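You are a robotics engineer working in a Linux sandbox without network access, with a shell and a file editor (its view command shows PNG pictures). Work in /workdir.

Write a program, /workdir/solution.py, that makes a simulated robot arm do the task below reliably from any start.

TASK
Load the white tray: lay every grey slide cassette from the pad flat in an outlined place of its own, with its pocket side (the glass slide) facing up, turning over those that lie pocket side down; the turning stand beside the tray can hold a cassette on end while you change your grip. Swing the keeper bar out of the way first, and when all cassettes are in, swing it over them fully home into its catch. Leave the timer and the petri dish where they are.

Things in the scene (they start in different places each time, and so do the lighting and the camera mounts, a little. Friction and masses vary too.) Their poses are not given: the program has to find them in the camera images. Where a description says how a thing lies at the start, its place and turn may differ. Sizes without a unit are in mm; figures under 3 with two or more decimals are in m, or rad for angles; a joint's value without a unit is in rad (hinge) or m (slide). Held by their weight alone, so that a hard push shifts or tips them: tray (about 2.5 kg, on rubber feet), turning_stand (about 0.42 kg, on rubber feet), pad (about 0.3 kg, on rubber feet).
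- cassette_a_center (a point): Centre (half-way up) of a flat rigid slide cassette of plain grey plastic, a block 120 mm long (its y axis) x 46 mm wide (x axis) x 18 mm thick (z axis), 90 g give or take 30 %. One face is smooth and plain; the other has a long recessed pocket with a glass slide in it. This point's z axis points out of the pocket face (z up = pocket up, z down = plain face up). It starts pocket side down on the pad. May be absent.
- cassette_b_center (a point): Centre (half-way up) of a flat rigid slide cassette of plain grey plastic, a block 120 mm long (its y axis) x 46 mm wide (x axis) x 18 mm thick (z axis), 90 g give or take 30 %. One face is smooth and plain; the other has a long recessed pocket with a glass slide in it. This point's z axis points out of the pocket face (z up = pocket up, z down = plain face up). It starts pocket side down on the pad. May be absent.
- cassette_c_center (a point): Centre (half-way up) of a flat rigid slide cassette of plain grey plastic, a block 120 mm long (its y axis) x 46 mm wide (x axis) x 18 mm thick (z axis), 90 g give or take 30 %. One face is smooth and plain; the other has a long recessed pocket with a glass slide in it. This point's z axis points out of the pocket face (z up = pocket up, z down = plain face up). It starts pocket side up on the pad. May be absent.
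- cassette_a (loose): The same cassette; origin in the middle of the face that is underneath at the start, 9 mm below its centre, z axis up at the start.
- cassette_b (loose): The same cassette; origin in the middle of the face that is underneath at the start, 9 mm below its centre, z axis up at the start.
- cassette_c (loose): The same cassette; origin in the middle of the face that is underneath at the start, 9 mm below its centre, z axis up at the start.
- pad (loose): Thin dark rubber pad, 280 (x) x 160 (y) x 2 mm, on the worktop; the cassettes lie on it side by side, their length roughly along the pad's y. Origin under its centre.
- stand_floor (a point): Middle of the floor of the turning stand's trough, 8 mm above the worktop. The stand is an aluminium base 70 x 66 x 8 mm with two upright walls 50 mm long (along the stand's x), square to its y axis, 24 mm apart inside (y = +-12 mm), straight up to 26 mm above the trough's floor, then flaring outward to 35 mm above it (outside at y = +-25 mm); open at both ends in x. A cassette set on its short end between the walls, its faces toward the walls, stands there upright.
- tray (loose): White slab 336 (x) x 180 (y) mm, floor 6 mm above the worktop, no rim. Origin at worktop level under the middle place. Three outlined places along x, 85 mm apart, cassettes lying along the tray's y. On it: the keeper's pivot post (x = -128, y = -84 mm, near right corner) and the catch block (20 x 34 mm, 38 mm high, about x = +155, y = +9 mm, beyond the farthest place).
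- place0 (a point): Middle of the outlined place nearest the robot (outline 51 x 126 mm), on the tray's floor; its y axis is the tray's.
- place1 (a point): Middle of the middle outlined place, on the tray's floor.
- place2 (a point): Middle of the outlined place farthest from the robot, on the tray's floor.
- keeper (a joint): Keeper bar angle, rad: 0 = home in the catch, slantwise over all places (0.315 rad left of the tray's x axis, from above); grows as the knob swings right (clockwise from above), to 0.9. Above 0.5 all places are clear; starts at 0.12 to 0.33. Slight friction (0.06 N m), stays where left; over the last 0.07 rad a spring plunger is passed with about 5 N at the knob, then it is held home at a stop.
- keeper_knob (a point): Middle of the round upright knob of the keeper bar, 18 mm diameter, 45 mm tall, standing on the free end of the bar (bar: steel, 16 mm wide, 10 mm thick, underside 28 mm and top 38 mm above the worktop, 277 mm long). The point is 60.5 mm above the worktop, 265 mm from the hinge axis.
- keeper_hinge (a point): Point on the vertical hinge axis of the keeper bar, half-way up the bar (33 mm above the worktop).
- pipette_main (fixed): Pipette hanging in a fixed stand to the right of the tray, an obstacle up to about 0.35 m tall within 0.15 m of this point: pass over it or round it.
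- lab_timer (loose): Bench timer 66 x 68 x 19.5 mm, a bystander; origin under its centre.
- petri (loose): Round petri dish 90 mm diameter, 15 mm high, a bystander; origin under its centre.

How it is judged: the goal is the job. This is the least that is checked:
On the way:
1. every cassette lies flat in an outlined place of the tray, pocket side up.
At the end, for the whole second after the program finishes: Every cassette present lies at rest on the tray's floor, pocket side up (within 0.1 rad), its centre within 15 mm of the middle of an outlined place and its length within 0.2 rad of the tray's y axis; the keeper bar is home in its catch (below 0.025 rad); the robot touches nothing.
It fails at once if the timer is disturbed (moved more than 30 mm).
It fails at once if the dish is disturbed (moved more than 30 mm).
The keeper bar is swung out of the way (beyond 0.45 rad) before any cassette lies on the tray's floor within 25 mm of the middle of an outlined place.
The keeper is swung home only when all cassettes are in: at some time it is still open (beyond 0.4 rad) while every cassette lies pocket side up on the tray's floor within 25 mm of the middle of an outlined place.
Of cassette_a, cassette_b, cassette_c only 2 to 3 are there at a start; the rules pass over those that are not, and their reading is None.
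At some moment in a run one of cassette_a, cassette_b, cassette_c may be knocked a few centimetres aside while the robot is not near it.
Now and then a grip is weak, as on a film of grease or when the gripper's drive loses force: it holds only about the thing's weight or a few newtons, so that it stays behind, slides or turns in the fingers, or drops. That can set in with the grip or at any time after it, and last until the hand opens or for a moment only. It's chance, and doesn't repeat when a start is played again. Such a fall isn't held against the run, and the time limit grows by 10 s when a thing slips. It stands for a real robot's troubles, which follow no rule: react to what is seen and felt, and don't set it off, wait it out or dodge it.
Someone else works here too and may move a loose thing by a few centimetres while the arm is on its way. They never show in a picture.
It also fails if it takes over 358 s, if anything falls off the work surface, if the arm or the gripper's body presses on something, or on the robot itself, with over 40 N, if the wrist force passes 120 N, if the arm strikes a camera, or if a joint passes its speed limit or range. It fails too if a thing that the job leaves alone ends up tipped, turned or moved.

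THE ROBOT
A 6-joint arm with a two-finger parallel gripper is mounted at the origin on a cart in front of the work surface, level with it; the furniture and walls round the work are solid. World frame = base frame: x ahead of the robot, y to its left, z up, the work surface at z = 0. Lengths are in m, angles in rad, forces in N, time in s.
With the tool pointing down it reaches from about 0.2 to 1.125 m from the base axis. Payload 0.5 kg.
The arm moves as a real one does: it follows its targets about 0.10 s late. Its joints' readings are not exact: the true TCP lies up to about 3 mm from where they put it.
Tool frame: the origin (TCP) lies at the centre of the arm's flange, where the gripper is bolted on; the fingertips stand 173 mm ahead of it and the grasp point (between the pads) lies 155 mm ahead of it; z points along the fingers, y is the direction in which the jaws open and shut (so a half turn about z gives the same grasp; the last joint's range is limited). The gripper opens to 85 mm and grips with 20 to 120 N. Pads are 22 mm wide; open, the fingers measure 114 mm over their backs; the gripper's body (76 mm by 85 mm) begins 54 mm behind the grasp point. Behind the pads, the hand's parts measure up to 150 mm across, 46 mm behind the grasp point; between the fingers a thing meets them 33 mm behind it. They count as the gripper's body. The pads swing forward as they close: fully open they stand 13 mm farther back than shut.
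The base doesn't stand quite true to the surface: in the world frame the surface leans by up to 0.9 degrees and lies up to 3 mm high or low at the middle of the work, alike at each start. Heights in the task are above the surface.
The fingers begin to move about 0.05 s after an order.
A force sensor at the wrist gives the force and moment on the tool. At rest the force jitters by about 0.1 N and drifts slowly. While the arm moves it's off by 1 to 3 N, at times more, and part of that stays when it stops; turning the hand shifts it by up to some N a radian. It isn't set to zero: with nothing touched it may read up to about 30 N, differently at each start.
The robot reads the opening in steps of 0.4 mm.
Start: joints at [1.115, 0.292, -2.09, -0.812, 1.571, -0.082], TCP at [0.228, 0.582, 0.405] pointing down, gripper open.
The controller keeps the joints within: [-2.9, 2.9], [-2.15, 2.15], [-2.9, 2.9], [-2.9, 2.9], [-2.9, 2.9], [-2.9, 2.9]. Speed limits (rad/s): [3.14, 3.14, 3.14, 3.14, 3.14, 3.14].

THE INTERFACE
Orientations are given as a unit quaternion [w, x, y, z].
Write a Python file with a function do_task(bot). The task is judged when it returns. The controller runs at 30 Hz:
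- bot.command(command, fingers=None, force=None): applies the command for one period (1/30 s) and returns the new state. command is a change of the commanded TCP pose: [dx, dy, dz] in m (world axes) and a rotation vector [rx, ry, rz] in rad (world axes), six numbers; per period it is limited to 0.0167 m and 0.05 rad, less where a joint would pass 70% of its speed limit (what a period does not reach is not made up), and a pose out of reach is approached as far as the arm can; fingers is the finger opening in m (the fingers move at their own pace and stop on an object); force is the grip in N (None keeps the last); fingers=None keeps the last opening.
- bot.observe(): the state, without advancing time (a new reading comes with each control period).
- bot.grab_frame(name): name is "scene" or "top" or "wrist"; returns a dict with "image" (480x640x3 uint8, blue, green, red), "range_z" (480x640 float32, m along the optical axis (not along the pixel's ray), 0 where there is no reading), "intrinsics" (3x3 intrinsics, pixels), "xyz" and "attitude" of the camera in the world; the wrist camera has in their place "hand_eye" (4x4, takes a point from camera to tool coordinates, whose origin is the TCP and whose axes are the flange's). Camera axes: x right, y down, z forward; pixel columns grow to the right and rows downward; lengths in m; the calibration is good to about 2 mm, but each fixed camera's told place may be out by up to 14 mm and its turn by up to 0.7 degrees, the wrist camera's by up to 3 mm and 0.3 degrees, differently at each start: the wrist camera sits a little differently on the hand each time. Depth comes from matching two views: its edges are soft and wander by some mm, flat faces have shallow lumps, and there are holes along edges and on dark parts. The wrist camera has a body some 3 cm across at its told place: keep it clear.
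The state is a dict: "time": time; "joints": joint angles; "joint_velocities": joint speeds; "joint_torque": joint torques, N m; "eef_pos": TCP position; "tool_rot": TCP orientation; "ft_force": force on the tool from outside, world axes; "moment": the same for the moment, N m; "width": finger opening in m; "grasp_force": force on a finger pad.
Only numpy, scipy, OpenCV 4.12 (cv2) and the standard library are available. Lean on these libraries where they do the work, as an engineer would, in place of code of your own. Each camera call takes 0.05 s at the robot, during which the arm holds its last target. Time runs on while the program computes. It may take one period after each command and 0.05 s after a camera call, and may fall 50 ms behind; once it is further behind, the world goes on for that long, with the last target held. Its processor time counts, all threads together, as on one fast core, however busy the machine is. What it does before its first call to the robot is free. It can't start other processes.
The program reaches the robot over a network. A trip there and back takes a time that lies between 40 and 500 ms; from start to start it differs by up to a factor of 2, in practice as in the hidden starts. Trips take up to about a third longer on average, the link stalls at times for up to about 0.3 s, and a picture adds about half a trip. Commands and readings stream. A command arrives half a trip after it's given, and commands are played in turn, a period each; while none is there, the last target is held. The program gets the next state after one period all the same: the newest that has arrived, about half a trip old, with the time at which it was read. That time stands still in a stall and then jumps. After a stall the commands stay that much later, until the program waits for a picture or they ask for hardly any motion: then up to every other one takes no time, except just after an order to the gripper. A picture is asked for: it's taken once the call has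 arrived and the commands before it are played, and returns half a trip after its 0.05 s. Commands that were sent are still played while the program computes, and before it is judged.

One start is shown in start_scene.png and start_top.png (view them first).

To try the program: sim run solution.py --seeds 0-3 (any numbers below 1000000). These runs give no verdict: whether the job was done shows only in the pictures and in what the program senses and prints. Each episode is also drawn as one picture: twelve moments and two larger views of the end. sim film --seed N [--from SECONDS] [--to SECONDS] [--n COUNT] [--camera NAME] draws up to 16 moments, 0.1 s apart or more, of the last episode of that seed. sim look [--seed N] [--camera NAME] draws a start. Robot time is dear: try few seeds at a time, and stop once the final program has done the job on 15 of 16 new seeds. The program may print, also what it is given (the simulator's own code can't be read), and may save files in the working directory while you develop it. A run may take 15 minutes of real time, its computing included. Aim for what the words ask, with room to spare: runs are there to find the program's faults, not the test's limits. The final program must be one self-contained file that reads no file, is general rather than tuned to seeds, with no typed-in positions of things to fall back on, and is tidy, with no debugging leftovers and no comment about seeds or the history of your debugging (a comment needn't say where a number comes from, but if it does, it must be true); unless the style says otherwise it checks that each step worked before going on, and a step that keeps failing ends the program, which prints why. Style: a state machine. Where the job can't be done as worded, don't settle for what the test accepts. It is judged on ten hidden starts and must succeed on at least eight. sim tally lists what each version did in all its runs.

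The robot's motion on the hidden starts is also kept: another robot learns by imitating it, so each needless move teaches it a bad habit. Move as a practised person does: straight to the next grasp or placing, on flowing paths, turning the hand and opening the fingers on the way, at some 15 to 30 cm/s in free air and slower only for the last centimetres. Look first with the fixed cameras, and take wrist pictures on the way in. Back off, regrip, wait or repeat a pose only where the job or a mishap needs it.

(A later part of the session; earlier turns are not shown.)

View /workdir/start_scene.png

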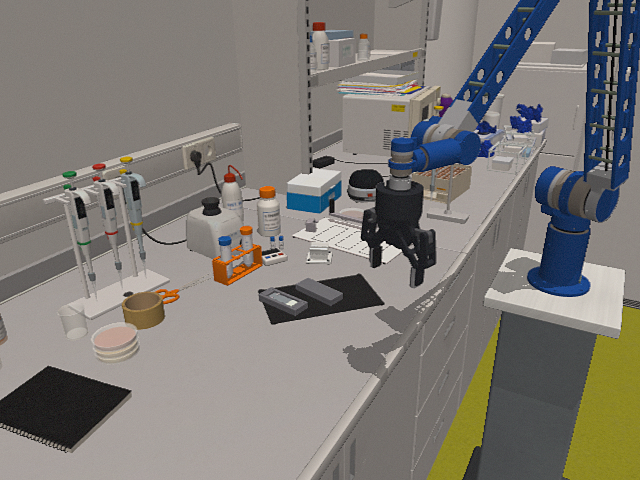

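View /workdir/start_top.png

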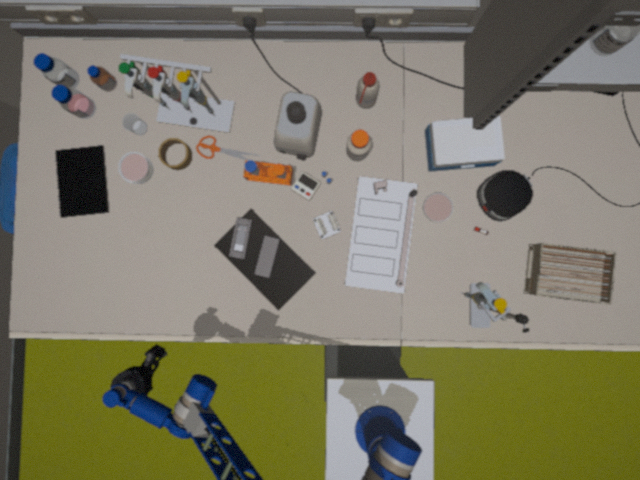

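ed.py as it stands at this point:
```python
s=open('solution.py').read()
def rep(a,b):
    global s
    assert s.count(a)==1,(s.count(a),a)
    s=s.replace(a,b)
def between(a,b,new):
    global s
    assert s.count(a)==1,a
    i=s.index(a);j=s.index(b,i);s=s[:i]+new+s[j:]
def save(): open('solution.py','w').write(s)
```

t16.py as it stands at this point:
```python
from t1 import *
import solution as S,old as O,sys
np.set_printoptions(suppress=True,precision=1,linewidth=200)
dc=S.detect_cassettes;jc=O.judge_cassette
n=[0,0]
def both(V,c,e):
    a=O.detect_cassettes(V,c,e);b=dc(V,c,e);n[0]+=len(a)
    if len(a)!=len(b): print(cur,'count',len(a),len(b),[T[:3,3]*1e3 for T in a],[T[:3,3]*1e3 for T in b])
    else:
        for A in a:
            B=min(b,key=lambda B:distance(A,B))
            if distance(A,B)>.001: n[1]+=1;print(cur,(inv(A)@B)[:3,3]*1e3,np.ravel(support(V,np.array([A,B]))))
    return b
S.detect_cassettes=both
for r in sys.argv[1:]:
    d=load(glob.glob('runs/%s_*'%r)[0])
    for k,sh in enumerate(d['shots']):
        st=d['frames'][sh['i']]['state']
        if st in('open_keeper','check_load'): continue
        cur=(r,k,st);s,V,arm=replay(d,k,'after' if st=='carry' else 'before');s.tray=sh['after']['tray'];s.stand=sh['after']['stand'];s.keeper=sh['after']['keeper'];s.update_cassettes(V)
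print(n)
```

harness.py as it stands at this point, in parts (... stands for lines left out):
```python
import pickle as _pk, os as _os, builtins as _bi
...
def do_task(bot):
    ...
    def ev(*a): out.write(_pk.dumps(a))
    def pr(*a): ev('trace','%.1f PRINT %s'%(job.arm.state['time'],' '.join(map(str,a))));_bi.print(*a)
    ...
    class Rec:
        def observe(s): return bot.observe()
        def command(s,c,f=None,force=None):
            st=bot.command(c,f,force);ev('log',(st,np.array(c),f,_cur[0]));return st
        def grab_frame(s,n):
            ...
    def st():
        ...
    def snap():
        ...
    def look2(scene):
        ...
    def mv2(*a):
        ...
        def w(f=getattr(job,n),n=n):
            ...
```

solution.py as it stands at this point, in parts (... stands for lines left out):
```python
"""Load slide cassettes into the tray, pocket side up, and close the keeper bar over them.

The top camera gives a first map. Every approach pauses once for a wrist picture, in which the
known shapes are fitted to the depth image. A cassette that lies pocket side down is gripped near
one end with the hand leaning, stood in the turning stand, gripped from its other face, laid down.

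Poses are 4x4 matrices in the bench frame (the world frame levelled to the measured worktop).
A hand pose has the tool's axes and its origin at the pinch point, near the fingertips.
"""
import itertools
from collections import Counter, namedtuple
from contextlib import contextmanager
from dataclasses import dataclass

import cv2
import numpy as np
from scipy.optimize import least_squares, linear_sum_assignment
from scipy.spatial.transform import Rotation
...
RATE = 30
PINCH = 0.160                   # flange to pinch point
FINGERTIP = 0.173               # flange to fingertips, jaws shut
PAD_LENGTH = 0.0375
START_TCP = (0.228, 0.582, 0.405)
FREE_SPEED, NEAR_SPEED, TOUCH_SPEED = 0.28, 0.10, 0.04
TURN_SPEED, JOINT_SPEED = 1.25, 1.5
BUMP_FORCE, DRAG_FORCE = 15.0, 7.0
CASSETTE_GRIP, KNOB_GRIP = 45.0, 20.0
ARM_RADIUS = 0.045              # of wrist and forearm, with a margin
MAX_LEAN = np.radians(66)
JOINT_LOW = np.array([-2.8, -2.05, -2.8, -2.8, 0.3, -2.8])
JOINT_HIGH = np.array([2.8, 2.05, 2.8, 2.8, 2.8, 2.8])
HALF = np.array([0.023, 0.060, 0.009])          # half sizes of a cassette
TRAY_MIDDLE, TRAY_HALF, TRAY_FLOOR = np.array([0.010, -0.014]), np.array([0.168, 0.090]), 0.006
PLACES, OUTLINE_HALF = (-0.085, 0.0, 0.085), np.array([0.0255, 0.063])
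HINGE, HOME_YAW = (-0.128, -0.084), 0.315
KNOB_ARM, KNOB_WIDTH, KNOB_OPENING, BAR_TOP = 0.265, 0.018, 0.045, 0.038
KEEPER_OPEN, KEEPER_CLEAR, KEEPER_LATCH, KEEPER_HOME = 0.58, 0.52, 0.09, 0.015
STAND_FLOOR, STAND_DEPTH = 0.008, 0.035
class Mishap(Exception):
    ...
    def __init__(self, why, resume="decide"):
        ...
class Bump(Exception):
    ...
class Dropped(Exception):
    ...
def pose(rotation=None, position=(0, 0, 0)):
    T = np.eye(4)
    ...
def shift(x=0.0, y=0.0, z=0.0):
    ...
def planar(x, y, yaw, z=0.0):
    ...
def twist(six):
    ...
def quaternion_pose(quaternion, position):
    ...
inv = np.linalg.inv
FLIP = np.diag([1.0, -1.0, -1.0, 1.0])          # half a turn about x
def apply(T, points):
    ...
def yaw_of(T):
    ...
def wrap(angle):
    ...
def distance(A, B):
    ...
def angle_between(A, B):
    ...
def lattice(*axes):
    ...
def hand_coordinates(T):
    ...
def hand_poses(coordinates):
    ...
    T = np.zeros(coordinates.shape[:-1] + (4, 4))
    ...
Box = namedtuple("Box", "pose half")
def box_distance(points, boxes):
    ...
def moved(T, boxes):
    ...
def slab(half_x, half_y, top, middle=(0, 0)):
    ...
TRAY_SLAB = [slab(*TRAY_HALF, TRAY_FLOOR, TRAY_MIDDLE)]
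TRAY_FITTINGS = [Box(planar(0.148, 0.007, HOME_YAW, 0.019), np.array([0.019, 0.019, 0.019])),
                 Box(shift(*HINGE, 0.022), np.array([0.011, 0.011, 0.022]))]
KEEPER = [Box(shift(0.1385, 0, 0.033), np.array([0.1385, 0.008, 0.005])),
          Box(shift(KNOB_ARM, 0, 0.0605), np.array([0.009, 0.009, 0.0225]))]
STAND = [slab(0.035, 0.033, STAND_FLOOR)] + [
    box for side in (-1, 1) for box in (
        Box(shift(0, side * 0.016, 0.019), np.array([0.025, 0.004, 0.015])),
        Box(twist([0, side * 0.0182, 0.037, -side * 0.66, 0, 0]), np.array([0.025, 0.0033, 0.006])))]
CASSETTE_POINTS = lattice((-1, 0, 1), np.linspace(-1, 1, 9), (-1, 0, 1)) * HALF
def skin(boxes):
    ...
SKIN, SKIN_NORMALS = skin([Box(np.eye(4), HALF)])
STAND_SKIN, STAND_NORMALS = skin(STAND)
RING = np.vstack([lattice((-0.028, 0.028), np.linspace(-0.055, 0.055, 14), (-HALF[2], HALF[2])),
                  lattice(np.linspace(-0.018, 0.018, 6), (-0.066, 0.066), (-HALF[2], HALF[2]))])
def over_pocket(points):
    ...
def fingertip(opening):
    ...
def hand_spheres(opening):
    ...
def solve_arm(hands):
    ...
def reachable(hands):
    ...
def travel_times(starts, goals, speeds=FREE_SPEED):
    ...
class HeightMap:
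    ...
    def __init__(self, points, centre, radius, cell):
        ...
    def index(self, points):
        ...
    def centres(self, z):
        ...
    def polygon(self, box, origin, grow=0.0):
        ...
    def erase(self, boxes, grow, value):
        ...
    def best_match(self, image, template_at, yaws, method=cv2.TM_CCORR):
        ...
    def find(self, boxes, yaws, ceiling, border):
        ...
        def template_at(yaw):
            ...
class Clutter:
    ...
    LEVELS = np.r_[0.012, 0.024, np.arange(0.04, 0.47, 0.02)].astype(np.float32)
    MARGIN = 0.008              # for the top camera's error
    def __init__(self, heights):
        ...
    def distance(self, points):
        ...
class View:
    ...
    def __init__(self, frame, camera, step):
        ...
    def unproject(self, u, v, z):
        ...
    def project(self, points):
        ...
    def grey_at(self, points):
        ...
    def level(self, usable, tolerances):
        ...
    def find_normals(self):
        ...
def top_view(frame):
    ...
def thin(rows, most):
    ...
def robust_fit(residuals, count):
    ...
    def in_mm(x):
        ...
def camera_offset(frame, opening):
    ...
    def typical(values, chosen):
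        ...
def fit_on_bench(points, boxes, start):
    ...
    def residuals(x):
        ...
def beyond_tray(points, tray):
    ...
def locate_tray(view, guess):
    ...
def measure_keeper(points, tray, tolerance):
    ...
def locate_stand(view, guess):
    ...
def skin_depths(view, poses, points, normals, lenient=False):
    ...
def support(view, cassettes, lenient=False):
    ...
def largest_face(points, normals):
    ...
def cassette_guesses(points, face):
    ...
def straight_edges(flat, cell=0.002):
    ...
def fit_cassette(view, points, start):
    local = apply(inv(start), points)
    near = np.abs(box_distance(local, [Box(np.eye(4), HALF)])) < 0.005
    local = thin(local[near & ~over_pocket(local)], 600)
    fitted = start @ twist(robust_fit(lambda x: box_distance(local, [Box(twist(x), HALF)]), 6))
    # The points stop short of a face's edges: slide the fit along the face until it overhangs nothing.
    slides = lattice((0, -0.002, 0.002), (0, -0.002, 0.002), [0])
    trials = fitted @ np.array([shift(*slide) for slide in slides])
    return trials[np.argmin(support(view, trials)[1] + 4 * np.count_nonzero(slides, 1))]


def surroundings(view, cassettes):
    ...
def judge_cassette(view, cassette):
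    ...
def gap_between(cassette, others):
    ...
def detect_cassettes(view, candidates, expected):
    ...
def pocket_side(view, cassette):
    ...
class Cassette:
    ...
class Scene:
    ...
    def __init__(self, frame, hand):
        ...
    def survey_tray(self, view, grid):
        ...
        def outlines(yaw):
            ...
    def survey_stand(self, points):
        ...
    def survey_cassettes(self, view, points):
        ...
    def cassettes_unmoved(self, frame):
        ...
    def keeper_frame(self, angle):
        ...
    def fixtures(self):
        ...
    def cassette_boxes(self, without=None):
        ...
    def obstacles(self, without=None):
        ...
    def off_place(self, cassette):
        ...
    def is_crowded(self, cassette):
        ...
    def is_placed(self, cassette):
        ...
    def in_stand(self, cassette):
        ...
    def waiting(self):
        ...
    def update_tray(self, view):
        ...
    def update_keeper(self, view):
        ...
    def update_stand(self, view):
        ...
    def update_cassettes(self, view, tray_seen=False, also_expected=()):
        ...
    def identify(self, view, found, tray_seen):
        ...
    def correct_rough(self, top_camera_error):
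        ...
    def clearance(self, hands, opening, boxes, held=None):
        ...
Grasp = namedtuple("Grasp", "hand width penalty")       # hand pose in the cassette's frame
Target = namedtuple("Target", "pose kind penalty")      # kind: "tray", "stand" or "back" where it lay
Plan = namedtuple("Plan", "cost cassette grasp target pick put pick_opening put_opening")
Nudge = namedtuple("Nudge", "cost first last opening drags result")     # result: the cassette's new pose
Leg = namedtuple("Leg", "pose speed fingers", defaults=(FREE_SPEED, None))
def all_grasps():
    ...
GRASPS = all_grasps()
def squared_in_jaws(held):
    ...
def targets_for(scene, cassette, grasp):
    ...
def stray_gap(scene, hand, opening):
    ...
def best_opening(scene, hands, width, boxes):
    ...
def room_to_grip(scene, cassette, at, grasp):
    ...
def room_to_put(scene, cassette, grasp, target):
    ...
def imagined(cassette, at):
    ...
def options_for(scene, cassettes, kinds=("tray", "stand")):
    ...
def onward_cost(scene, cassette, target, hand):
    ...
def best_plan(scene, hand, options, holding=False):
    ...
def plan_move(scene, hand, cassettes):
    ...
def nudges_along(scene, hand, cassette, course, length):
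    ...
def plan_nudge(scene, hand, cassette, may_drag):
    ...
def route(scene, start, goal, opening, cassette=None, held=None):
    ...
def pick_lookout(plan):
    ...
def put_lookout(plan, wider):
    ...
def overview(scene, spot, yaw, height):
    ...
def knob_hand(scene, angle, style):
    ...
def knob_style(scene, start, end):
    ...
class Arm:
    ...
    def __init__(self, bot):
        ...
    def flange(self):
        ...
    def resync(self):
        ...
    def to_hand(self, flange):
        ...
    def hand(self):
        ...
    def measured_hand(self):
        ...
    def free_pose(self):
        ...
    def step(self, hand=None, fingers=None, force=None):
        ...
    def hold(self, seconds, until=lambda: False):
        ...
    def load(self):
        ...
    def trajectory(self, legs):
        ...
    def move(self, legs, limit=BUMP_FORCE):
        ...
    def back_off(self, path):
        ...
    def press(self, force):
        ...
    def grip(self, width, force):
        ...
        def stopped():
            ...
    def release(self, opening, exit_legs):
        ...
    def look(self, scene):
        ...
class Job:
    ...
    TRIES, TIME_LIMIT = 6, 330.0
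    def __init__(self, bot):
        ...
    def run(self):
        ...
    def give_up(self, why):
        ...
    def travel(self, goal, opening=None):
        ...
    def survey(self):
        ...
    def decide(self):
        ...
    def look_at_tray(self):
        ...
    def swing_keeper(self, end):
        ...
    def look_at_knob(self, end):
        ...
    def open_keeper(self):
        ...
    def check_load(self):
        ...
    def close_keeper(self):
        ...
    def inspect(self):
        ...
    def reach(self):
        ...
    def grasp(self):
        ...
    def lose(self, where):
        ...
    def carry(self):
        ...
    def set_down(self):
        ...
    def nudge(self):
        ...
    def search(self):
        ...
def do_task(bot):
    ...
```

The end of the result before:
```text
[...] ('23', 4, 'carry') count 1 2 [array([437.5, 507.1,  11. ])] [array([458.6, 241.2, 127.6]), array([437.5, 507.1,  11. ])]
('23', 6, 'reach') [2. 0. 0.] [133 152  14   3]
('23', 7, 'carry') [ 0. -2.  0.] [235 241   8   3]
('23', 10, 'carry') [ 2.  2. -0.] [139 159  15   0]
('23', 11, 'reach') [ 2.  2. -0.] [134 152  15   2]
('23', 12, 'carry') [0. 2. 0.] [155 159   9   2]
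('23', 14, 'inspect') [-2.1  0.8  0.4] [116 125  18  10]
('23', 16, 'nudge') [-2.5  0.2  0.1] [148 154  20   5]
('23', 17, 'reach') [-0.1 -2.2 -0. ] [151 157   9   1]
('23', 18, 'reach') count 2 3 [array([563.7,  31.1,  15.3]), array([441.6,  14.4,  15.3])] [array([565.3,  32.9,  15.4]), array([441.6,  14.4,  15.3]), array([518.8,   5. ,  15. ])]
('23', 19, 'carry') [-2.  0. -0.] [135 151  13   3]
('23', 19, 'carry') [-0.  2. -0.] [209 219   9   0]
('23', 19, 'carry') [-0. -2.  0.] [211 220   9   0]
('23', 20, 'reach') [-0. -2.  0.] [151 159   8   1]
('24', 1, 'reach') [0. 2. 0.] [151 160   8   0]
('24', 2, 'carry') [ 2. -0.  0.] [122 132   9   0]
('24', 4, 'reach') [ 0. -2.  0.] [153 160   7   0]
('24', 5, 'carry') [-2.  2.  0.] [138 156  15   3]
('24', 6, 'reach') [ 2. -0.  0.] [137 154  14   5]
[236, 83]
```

```bash
cd /workdir && python3 - <<'E'
from ed import *
rep("support(view, trials)[1] + 4 * np.count_nonzero(slides, 1)","support(view, trials, lenient=True)[1] + 4 * np.count_nonzero(slides, 1)")
rep("slide the fit along the face until it overhangs nothing.","slide the fit back if it plainly overhangs one.")
save()
E
python3 t16.py 14 15 16 17 18 20 21 22 23 24
```

```text
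('20', 2, 'carry') [ 1.5 -2.2  0.4] [148 140   6  13]
('20', 5, 'carry') [ 0. -2.  0.] [142 151  14   7]
('21', 6, 'carry') [-2. -0.  0.] [155 172   8   5]
('22', 5, 'reach') count 0 1 [] [array([491.5, 297.7,  67.7])]
('22', 8, 'reach') [-2.  -0.1 -0.2] [138 147  11   8]
('23', 4, 'carry') count 1 2 [array([437.5, 507.1,  11. ])] [array([458.6, 241.2, 127.6]), array([437.5, 507.1,  11. ])]
('23', 5, 'carry') [-0. -2.  0.] [135 143   7   3]
('23', 14, 'inspect') [-2. -0. -0.] [116 123  18  11]
('23', 16, 'nudge') [-2. -0.  0.] [148 150  20   9]
('24', 6, 'reach') [ 2. -0.  0.] [137 154  14   5]
[236, 8]
```

```bash
cd /workdir && python3 - <<'E'
h=open('harness.py').read()
h=h.replace("""            st=bot.command(c,f,force);""","""            if _cur[0]=='carry' and _D['n'] in DROPS:
                _D['k']+=1;k=_D['k']-int(DROPS[_D['n']]*30)
                if k==0: f=job.plan.grasp.width+0.006;pr('INJECT',(job.arm.measured_hand[:3,3]*1e3).round())
                if k==7: f=0.0
            if _cur[0]=='grasp' and f==0.0: _D['n']+=1;_D['k']=0
            st=bot.command(c,f,force);""").replace("_cur=['']","_cur=[''];_D=dict(n=0,k=0)")
open('harness_drop.py','w').write(h)
open('drop.sh','w').write('(cat solution.py; echo "DROPS=$2"; cat harness_drop.py) > dev.py; sim run dev.py --seeds $1\n')
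E
sh drop.sh 16 "{1:1.7,3:1.7,5:2.1,7:1.4}"; python3 show.py runs/25_*
```

```text
seed 16: ran (80.91 s, 2.52 s of it while the program computed)
  peaks (forces smoothed over 0.04 s; joint_speed as a share of its limit): {'wrist_N': 12.2, 'joint_speed': 0.5}; upsets: ['tray was moved 20 mm at 3.2 s']
  printed:
    14.2 s, carry: the cassette slipped out of the jaws
    INJECT [410. 257. 150.]
    29.3 s, carry: the cassette slipped out of the jaws
    INJECT [465. 298. 155.]
    46.6 s, carry: the cassette slipped out of the jaws
    INJECT [479. 142. 157.]
    62.2 s, carry: the cassette slipped out of the jaws
    Done after 79.4 s: 3 cassettes in, keeper home.
    /workdir/runs/25_2878.pkl keeper -0.0006 [[-86.1, -1.4, 14.7, 0.011, 1], [0.6, -1.4, 14.9, -0.015, 1], [86.5, -1.0, 15.0, -0.003, 1]]
seed 16 drawn, picture: /workdir/pics/film_34_16.png
1 run
0.0 survey 
0.0 open_keeper 
7.8 reach [369.9 371.5  16.1] [15.  0.  0.] open 0.068 tray
11.5 grasp [402.5 384.6  16.3] [14. -0.  0.] open 0.055 tray
13.3 carry 
14.2 PRINT 14.2 s, carry: the cassette slipped out of the jaws
14.2 reach [402.5 384.6  16.3] [14. -0.  0.] open 0.055 tray
16.3 grasp [376.5 379.   16.2] [14. -0. -0.] open 0.068 tray
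18.0 carry 
20.8 set_down [635.8  18.1  21.8] [85. -8. -0.] open 0.06 tray
22.2 reach [359.4 289.1  20.7] [ 13. -35.  -0.] open 0.068 stand
25.2 grasp [359.1 288.5  20.7] [ 13. -35.  -0.] open 0.068 stand
26.8 carry 
28.5 PRINT INJECT [410. 257. 150.]
29.3 PRINT 29.3 s, carry: the cassette slipped out of the jaws
29.3 search 
31.8 reach [390.8 196.6  18.1] [-41.  -2.  -1.] open 0.068 tray
33.5 grasp [392.9 196.8  18.2] [-41.  -1.  -2.] open 0.068 tray
35.1 carry 
37.2 set_down [553.5  52.1  19.7] [-95.  -0.  -0.] open 0.068 tray
38.4 reach [405.2 455.5  20.5] [ 14. -35.  -1.] open 0.068 stand
41.7 grasp [407.7 455.3  20.7] [ 13. -35.  -0.] open 0.068 stand
43.2 carry 
45.3 PRINT INJECT [465. 298. 155.]
46.6 PRINT 46.6 s, carry: the cassette slipped out of the jaws
46.6 search 
49.1 reach [480.9 253.3 103.8] [-60.  23.  -1.] open 0.068 stand
50.5 grasp [484.  252.5 102.2] [-61.  23.  -2.] open 0.068 stand
51.9 carry 
53.8 set_down [500.1 211.4  94.9] [-60.  55.  -0.] open 0.068 stand
55.3 reach [490.1 228.4  96. ] [-60. -55.   0.] open 0.068 tray
58.4 grasp [490.2 227.8  96. ] [-59. -55.  -1.] open 0.068 tray
60.0 carry 
61.4 PRINT INJECT [479. 142. 157.]
62.2 PRINT 62.2 s, carry: the cassette slipped out of the jaws
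62.2 search 
64.7 reach [464.1 102.2  20.1] [-103.   -0.   -0.] open 0.068 tray
66.2 grasp [464.6 102.1  20.2] [-104.   -0.   -0.] open 0.068 tray
67.9 carry 
69.3 set_down [467.4  60.8  19.5] [-95.  -0.  -0.] open 0.068 tray
70.5 check_load 
73.2 close_keeper 
77.1 inspect 
79.4 PRINT Done after 79.4 s: 3 cassettes in, keeper home.
79.4 PRINT /workdir/runs/25_2878.pkl keeper -0.0006 [[-86.1, -1.4, 14.7, 0.011, 1], [0.6, -1.4, 14.9, -0.015, 1], [86.5, -1.0, 15.0, -0.003, 1]]
```

View /tmp/a.png

```bash
cd /workdir && sh drop.sh 12 "{1:2.0,2:1.2,4:1.0,6:2.3,7:2.2}"; python3 show.py runs/26_* > /tmp/tr; cat /tmp/tr; cp /tmp/a.png /tmp/a26.png; python3 show.py runs/25_* >/dev/null
```

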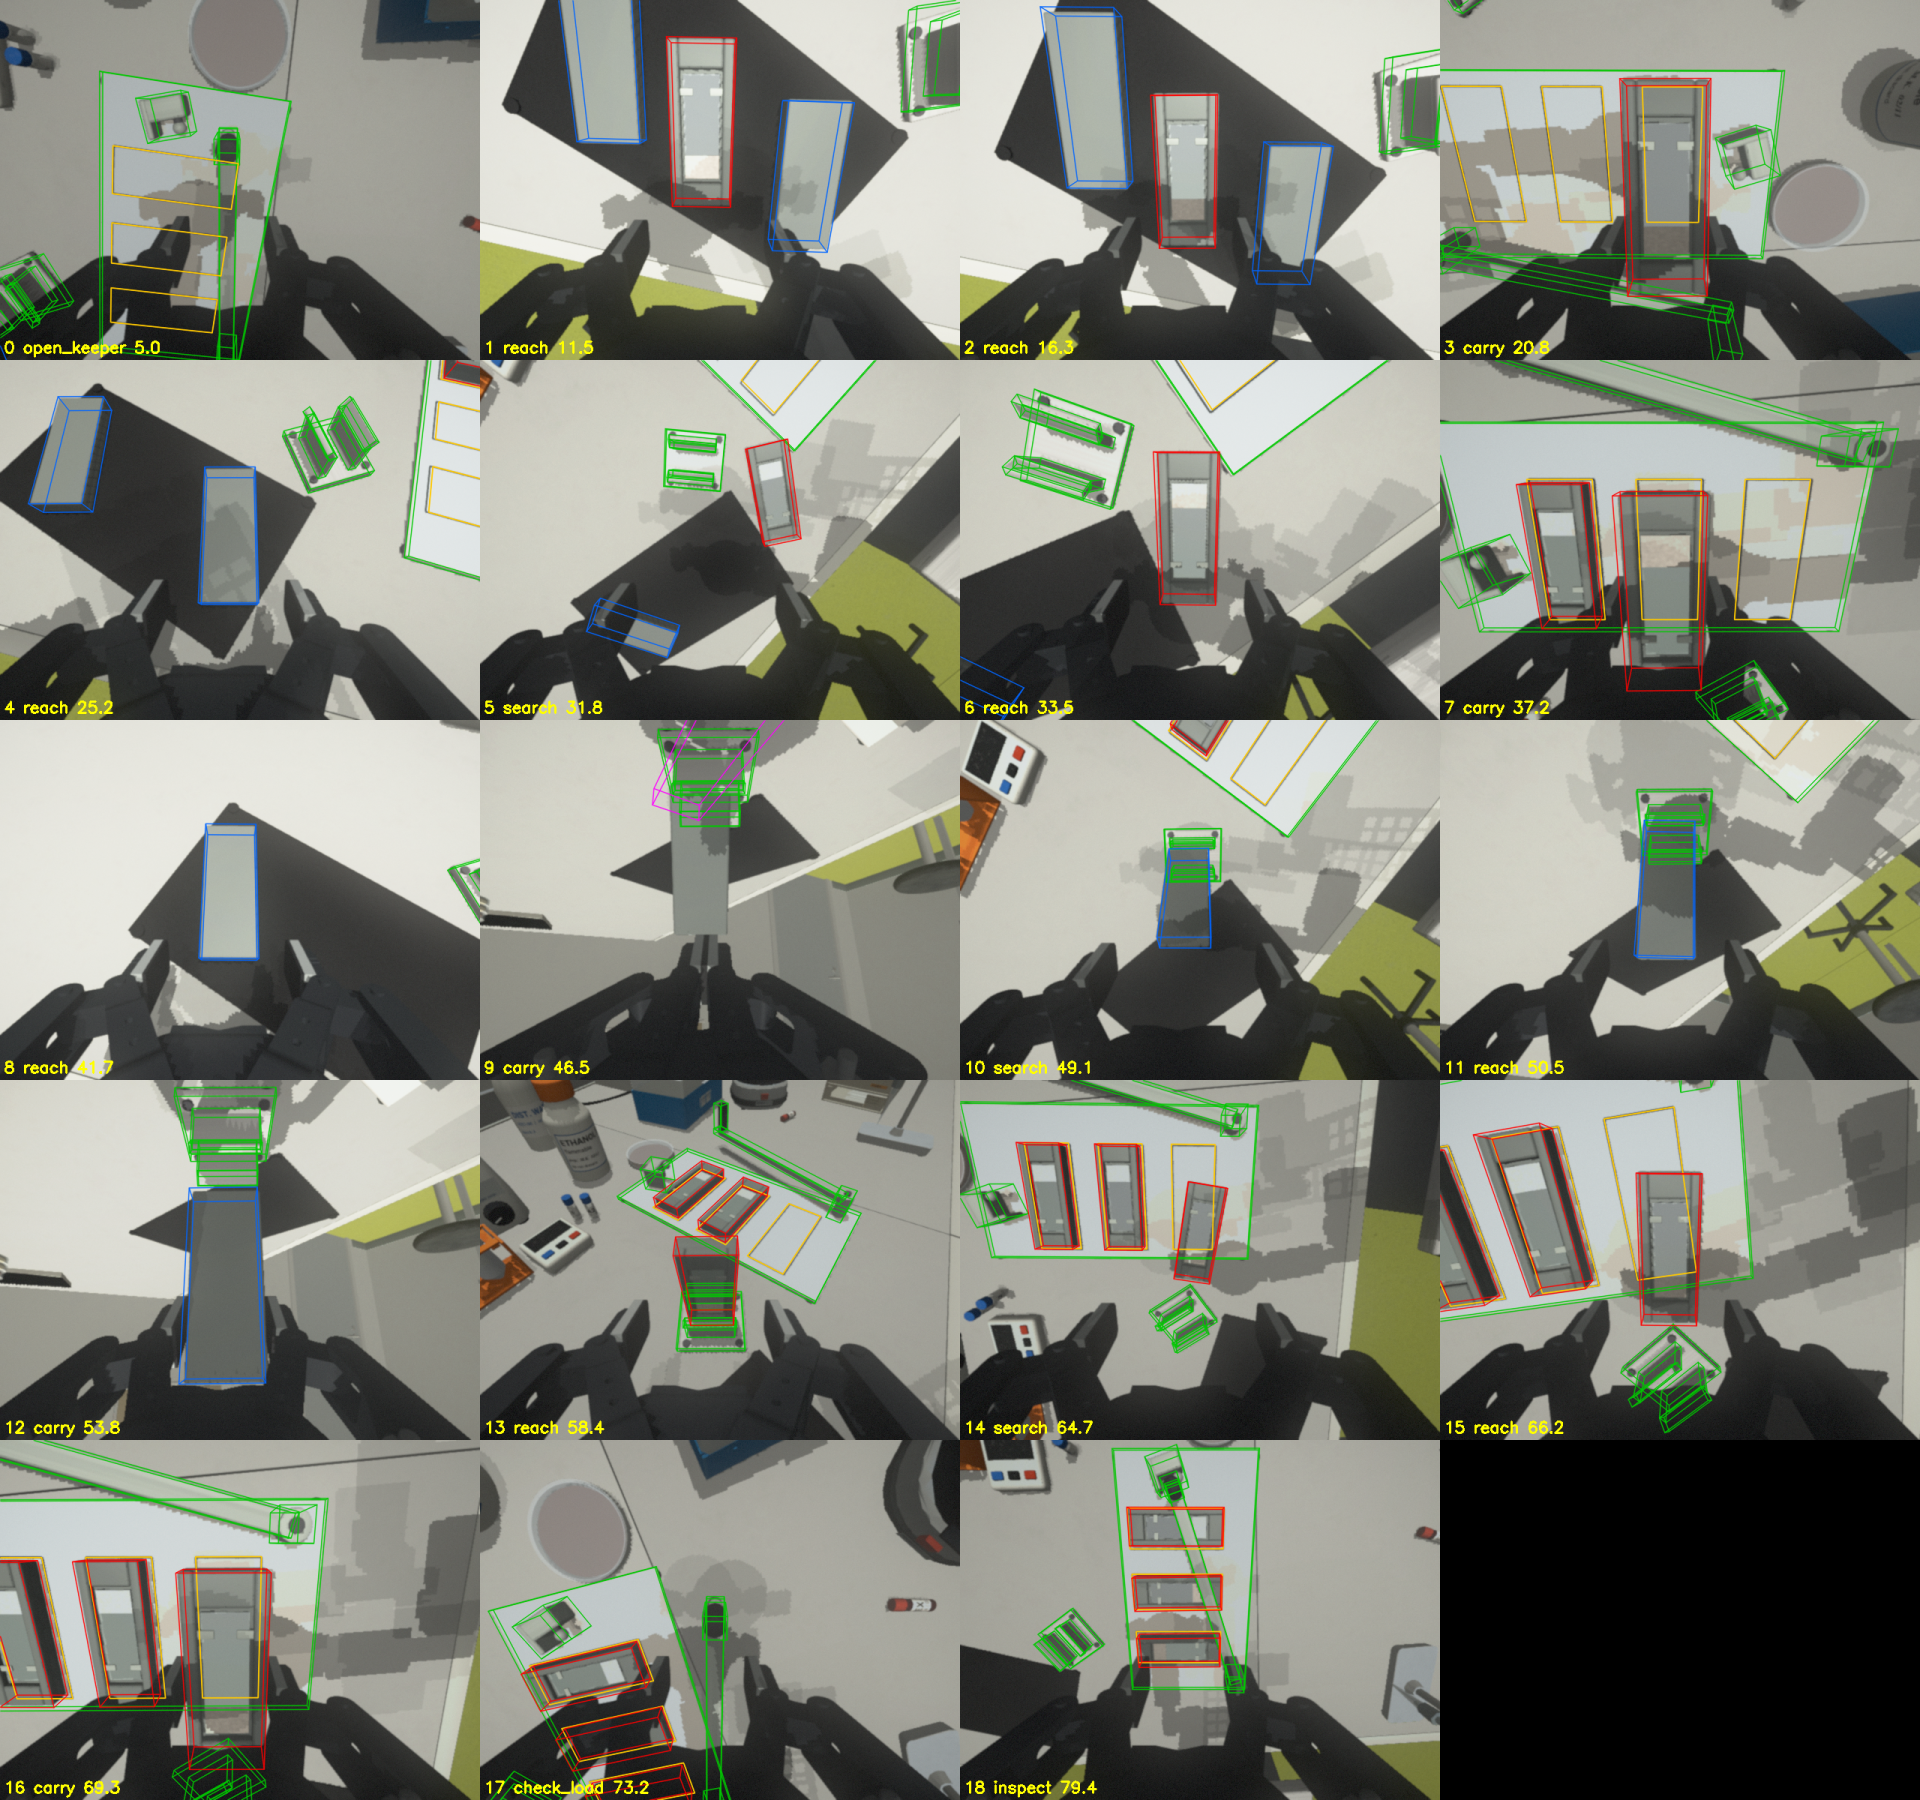

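```text
seed 12: ran (85.34 s, 2.7 s of it while the program computed)
  peaks (forces smoothed over 0.04 s; joint_speed as a share of its limit): {'wrist_N': 12.35, 'joint_speed': 0.53}; upsets: ['cassette_a knocked at 16.7 s']
  printed:
    INJECT [537. 294. 159.]
    15.3 s, carry: the cassette slipped out of the jaws
    INJECT [581. 409. 149.]
    23.5 s, carry: the cassette slipped out of the jaws
    INJECT [562. 252. 154.]
    39.9 s, carry: the cassette slipped out of the jaws
    INJECT [577. 291. 160.]
    55.8 s, carry: the cassette slipped out of the jaws
    INJECT [586. 286. 174.]
    65.0 s, carry: the cassette slipped out of the jaws
    Done after 83.9 s: 2 cassettes in, keeper home.
    /workdir/runs/26_2934.pkl keeper 0.0003 [[-2.0, -2.1, 14.5, -0.012, 1], [85.1, 2.2, 15.1, -0.001, 1]]
seed 12 drawn, picture: /workdir/pics/film_35_12.png
1 run
0.0 survey 
0.0 open_keeper 
7.4 reach [454.2 405.7  20.5] [ -8. -35.   0.] open 0.068 stand
10.9 grasp [451.  390.7  20.8] [ -4. -35.   0.] open 0.068 stand
12.5 carry 
14.5 PRINT INJECT [537. 294. 159.]
15.3 PRINT 15.3 s, carry: the cassette slipped out of the jaws
15.3 search 
17.9 reach [585.9 474.1  20.6] [ -7. -35.   0.] open 0.068 stand
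19.9 grasp [587.1 473.3  20.7] [ -6. -35.   0.] open 0.068 stand
21.5 carry 
22.7 PRINT INJECT [581. 409. 149.]
23.5 PRINT 23.5 s, carry: the cassette slipped out of the jaws
23.5 search 
25.9 reach [559.3 403.1  20.5] [-80. -35.  -0.] open 0.068 stand
27.6 grasp [559.3 400.7  20.7] [-79. -35.  -0.] open 0.068 stand
29.2 carry 
31.9 set_down [569.9 265.   97.6] [-70.  55.  -0.] open 0.068 stand
33.4 reach [563.7 282.2  96. ] [-70. -55.  -0.] open 0.068 tray
36.6 grasp [564.1 282.1  96.2] [-70. -55.  -0.] open 0.068 tray
38.1 carry 
39.1 PRINT INJECT [562. 252. 154.]
39.9 PRINT 39.9 s, carry: the cassette slipped out of the jaws
39.9 search 
42.1 reach [572.7  76.8  20.1] [-78.   0.   0.] open 0.068 tray
43.8 grasp [571.5  77.8  20.4] [-78.   0.  -0.] open 0.068 tray
45.4 carry 
46.8 set_down [537.1  59.5  19.5] [-88.   0.  -0.] open 0.068 tray
48.0 reach [643.7 324.4  18.3] [ 19. -35.  -0.] open 0.068 stand
51.1 grasp [644.1 324.   18.4] [ 19. -35.  -0.] open 0.068 stand
52.6 carry 
54.9 PRINT INJECT [577. 291. 160.]
55.8 PRINT 55.8 s, carry: the cassette slipped out of the jaws
55.8 search 
58.3 reach [630.5 311.3  33.9] [ 55. -45.   1.] open 0.039999999999999994 stand
60.5 grasp [630.2 312.5  34. ] [ 56. -45.   0.] open 0.039999999999999994 stand
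62.1 carry 
64.3 PRINT INJECT [586. 286. 174.]
65.0 PRINT 65.0 s, carry: the cassette slipped out of the jaws
65.0 search 
67.5 reach [609.4 332.5  19.4] [84.  3.  5.] open 0.068 tray
69.5 grasp [608.8 333.8  19.7] [85.  3.  5.] open 0.068 tray
71.2 carry 
73.5 set_down [623.9  42.3  20.2] [92.  0. -0.] open 0.06 tray
74.9 check_load 
77.8 close_keeper 
81.7 inspect 
83.9 PRINT Done after 83.9 s: 2 cassettes in, keeper home.
83.9 PRINT /workdir/runs/26_2934.pkl keeper 0.0003 [[-2.0, -2.1, 14.5, -0.012, 1], [85.1, 2.2, 15.1, -0.001, 1]]
```

```bash
cd /workdir && awk 'length>120{print FILENAME":"NR": "length": "$0}' solution.py; python3 -m pyflakes solution.py 2>&1 | head; python3 - <<'E'
import ast,re
src=open('solution.py').read();t=ast.parse(src)
names=set()
for n in ast.walk(t):
    if isinstance(n,(ast.FunctionDef,ast.ClassDef)): names.add(n.name)
    if isinstance(n,ast.Name) and isinstance(n.ctx,ast.Store): names.add(n.id)
    if isinstance(n,ast.Attribute) and isinstance(n.ctx,ast.Store): names.add(n.attr)
    if isinstance(n,ast.alias): names.add(n.asname or n.name)
for x in sorted(names):
    if len(re.findall(r'\b%s\b'%x,src))<2: print('unused',x)
for f in ast.walk(t):
    if isinstance(f,ast.FunctionDef):
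        st={n.id for n in ast.walk(f) if isinstance(n,ast.Name) and isinstance(n.ctx,ast.Store)}|{a.arg for a in f.args.args}
        ld={n.id for n in ast.walk(f) if isinstance(n,ast.Name) and isinstance(n.ctx,ast.Load)}
        if st-ld-{'_','self'}: print(f.name,st-ld-{'_','self'})
E
grep -n '#' solution.py | cut -c1-170
```

```text
solution.py:717: 121:             right, trough, left = (np.median(np.r_[local[(np.abs(local[:, :2] - (0, y)) < (0.018, 0.005)).all(1), 2], 0])
solution.py:765: 121:         return moved(self.tray, TRAY_FITTINGS) + moved(self.keeper_frame(self.keeper), KEEPER) + moved(self.stand, STAND)
unused do_task
23:PINCH = 0.160                   # flange to pinch point
24:FINGERTIP = 0.173               # flange to fingertips, jaws shut
31:ARM_RADIUS = 0.045              # of wrist and forearm, with a margin
36:HALF = np.array([0.023, 0.060, 0.009])          # half sizes of a cassette
61:# ---------------------------------------------------------------- geometry
89:FLIP = np.diag([1.0, -1.0, -1.0, 1.0])          # half a turn about x
150:# ---------------------------------------------------------------- shapes
250:# ---------------------------------------------------------------- pictures
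305:            # Correlated with (known h^2, known h, known) this sums shape^2 / 2 - (h - shape)^2.
315:    MARGIN = 0.008              # for the top camera's error
474:    # Seen from one side, a wall's two faces are easily confused: settle that by what is in sight.
546:        # Several cassettes that touch: lay one along each straight stretch of the patch's outline.
573:    # The points stop short of a face's edges: slide the fit back if it plainly overhangs one.
623:        score[guesses[:, 2, 3] - np.abs(guesses[:, 2, :3]) @ HALF < -0.005] = 0      # sunk into the worktop
637:    # Cassettes that touch draw each other's fits; fit them again without the seam.
661:# ---------------------------------------------------------------- what is where
665:    pose: np.ndarray            # centre; z out of the pocket if face_known
687:        self.strays = np.empty((0, 3))      # points of the last picture that belong to nothing known
688:        self.rough = {*self.cassettes, "stand"}     # so far seen by the top camera only
783:        allowed = 0.005 if self.keeper > KEEPER_CLEAR else 0.008        # a closed bar makes the fits coarser
847:                continue        # only a picture that also shows the tray can judge so small a shift
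882:# ---------------------------------------------------------------- planning
884:Grasp = namedtuple("Grasp", "hand width penalty")       # hand pose in the cassette's frame
885:Target = namedtuple("Target", "pose kind penalty")      # kind: "tray", "stand" or "back" where it lay
887:Nudge = namedtuple("Nudge", "cost first last opening drags result")     # result: the cassette's new pose
893:    # lean in degrees, offset along the length, penalty in seconds
929:        # An upright hand fills the far place, where a leaning one would come near the knob.
935:    blind = (on_end @ grasp.hand)[2, 0] > 0.2       # with the camera above the hand the stand is hidden
1153:# ---------------------------------------------------------------- the arm
1160:        self.bench = np.eye(4)                  # bench frame in the world
1161:        # The commanded TCP pose in the world. At the start the readings sag a little below it.
1165:        self.opening = self.state["width"]      # as last ordered
1166:        self.holding = None                     # width of the thing in the jaws
1167:        self.exit = []                          # legs that lead clear of the last contact
1220:        # A free move brakes gently, so that the arm is steady when it stops for a picture.
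1307:# ---------------------------------------------------------------- the job
1317:        self.mishaps = Counter()        # per state, since the last progress
1319:        self.origin = None              # where the held cassette was taken from
1320:        self.poor_views = 0             # of the held cassette and its target, in a row
1374:    # -- the keeper
1401:            arm.step(fingers=KNOB_WIDTH + 0.0015)       # a little play, so that the hand can't drag the tray
1429:        self.swing_keeper(-0.007)       # aimed just past the stop, to take up the play in the jaws
1446:    # -- the cassettes
1515:        # The cassette's pose is known up to half a turn about its pocket's axis.
1530:            # Slow through the flared mouth, where the arm is still settling sideways.
```

```bash
cd /workdir && python3 - <<'E'
from ed import *
rep("""            right, trough, left = (np.median(np.r_[local[(np.abs(local[:, :2] - (0, y)) < (0.018, 0.005)).all(1), 2], 0])
                                   for y in (-0.018, 0, 0.018))
""","""            strips = ((np.abs(local[:, :2] - (0, y)) < (0.018, 0.005)).all(1) for y in (-0.018, 0, 0.018))
            right, trough, left = (np.median(np.r_[local[strip, 2], 0]) for strip in strips)
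""")
rep("""        return moved(self.tray, TRAY_FITTINGS) + moved(self.keeper_frame(self.keeper), KEEPER) + moved(self.stand, STAND)
""","""        return (moved(self.tray, TRAY_FITTINGS) + moved(self.keeper_frame(self.keeper), KEEPER)
                + moved(self.stand, STAND))
""")
rep("""
Poses are 4x4 matrices""","""
States (see Job): survey, then `decide` picks among open_keeper; reach, grasp, carry, set_down;
check_load, close_keeper, inspect; and, after a mishap, search and nudge.

Poses are 4x4 matrices""")
save()
E
sim run solution.py --seeds 100-103
```

```text
seed 100: ran (63.84 s, 2.1 s of it while the program computed)
  peaks (forces smoothed over 0.04 s; joint_speed as a share of its limit): {'wrist_N': 11.53, 'joint_speed': 0.48}; upsets: ['cassette_c knocked at 8.7 s']
  printed:
    11.5 s, reach: the cassette needs another grip
    Done after 62.4 s: 3 cassettes in, keeper home.
seed 101: ran (63.11 s, 1.9 s of it while the program computed)
  peaks (forces smoothed over 0.04 s; joint_speed as a share of its limit): {'wrist_N': 13.12, 'joint_speed': 0.45}; upsets: ['cassette_a knocked at 32.5 s']
  printed:
    Done after 61.7 s: 3 cassettes in, keeper home.
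seed 102: ran (71.31 s, 2.57 s of it while the program computed)
  peaks (forces smoothed over 0.04 s; joint_speed as a share of its limit): {'wrist_N': 9.47, 'joint_speed': 0.47}; upsets: ['tray was moved 26 mm at 3.3 s', 'cassette_b knocked at 14.3 s']
  printed:
    20.1 s, reach: no room for the fingers at this cassette
    25.1 s, nudge: a cassette was hemmed in and had to be nudged
    Done after 69.9 s: 3 cassettes in, keeper home.
seed 103: ran (62.64 s, 1.96 s of it while the program computed)
  peaks (forces smoothed over 0.04 s; joint_speed as a share of its limit): {'wrist_N': 17.03, 'joint_speed': 0.44}; upsets: ['tray was moved 18 mm at 3.1 s', 'cassette_b knocked at 25.0 s']
  printed:
    Done after 61.2 s: 3 cassettes in, keeper home.
seed 100 drawn, picture: /workdir/pics/film_39_100.png
seed 101 drawn, picture: /workdir/pics/film_39_101.png
seed 102 drawn, picture: /workdir/pics/film_39_102.png
seed 103 drawn, picture: /workdir/pics/film_39_103.png
4 run
```

```bash
cd /workdir && cat > ends.py <<'E'
import sys,glob,cv2,numpy as np
A=[]
for s in sys.argv[1:]:
    p=sorted(glob.glob('pics/film_*_%s.png'%s),key=lambda x:int(x.split('_')[1]))[-1];im=cv2.imread(p)[675:].copy()
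    cv2.putText(im,s,(10,60),0,1.2,(0,0,255),3);A.append(im)
if len(A)%2: A.append(A[0]*0)
im=np.vstack([np.hstack(A[i:i+2]) for i in range(0,len(A),2)]);cv2.imwrite('/tmp/e.png',cv2.resize(im,None,fx=.83,fy=.83,interpolation=cv2.INTER_AREA))
E
python3 ends.py 100 101 102 103
```

View /tmp/e.png

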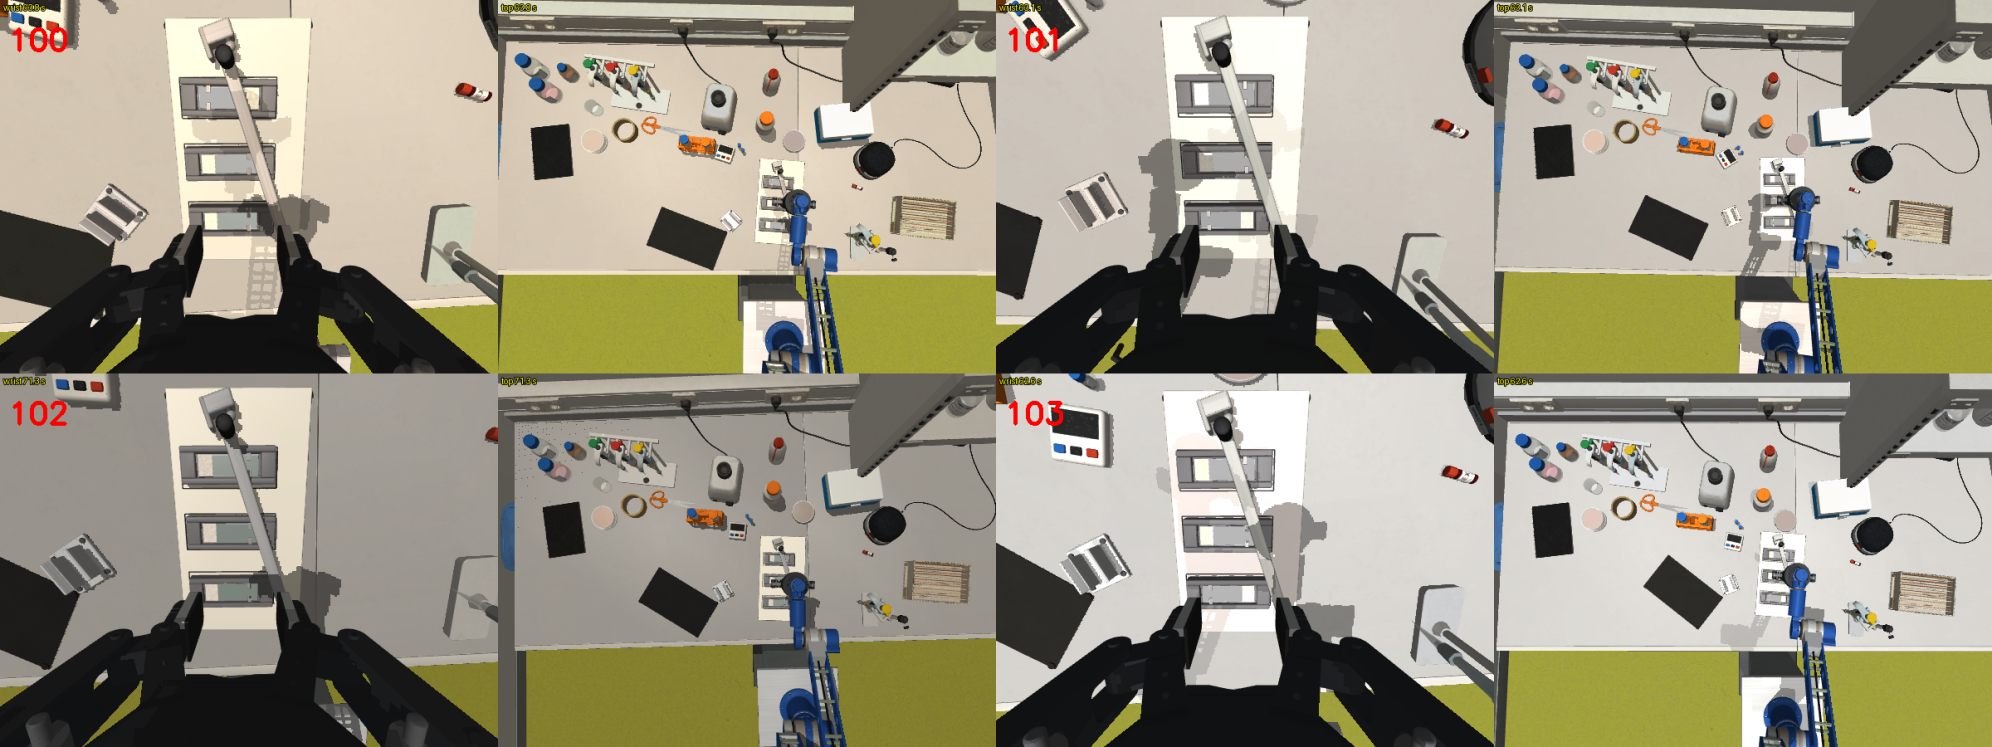

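```bash
cd /workdir && sim run solution.py --seeds 104-107 && python3 ends.py 104 105 106 107
```

View /tmp/e.png

```text
seed 104: ran (112.17 s, 5.2 s of it while the program computed)
  peaks (forces smoothed over 0.04 s; joint_speed as a share of its limit): {'wrist_N': 29.42, 'joint_speed': 0.49}; upsets: ['cassette_a knocked at 38.8 s']
  printed:
    25.7 s, set_down: the cassette bumped on the way down
    60.3 s, nudge: a cassette was hemmed in and had to be nudged
    61.0 s, reach: bumped into something on the way
    62.9 s, reach: no room for the fingers at this cassette
    68.1 s, nudge: a cassette was hemmed in and had to be nudged
    73.2 s, carry: the cassette turned in the jaws, or its target moved or is taken
    76.1 s, set_down: the cassette bumped on the way down
    77.3 s, carry: the cassette turned in the jaws, or its target moved or is taken
    88.2 s, carry: the cassette turned in the jaws, or its target moved or is taken
    Done after 110.7 s: 3 cassettes in, keeper home.
seed 105: ran (54.98 s, 1.93 s of it while the program computed)
  peaks (forces smoothed over 0.04 s; joint_speed as a share of its limit): {'wrist_N': 13.51, 'joint_speed': 0.49}; upsets: ['tray was moved 29 mm at 3.5 s', 'cassette_b knocked at 35.1 s']
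  printed:
    38.5 s, inspect: a cassette is not in its place
    Done after 53.5 s: 2 cassettes in, keeper home.
seed 106: refused: no start without overlap in 40 draws; the last: pad (pad_c0) and turning_stand (turning_stand_c0) overlap by 2.0 mm
seed 107: ran (54.75 s, 1.58 s of it while the program computed)
  peaks (forces smoothed over 0.04 s; joint_speed as a share of its limit): {'wrist_N': 11.72, 'joint_speed': 0.45}
  printed:
    Done after 53.3 s: 2 cassettes in, keeper home.
seed 104 drawn, picture: /workdir/pics/film_43_104.png
seed 105 drawn, picture: /workdir/pics/film_43_105.png
seed 107 drawn, picture: /workdir/pics/film_43_107.png
4 run; prints shown for 3 of 4 runs
Traceback (most recent call last):
  File "/workdir/ends.py", line 4, in <module>
    p=sorted(glob.glob('pics/film_*_%s.png'%s),key=lambda x:int(x.split('_')[1]))[-1];im=cv2.imread(p)[675:].copy()
      ~~~~~~~~~~~~~~~~~~~~~~~~~~~~~~~~~~~~~~~~~~~~~~~~~~~~~~~~~~~~~~~~~~~~~~~~~~~^^^^
IndexError: list index out of range
```

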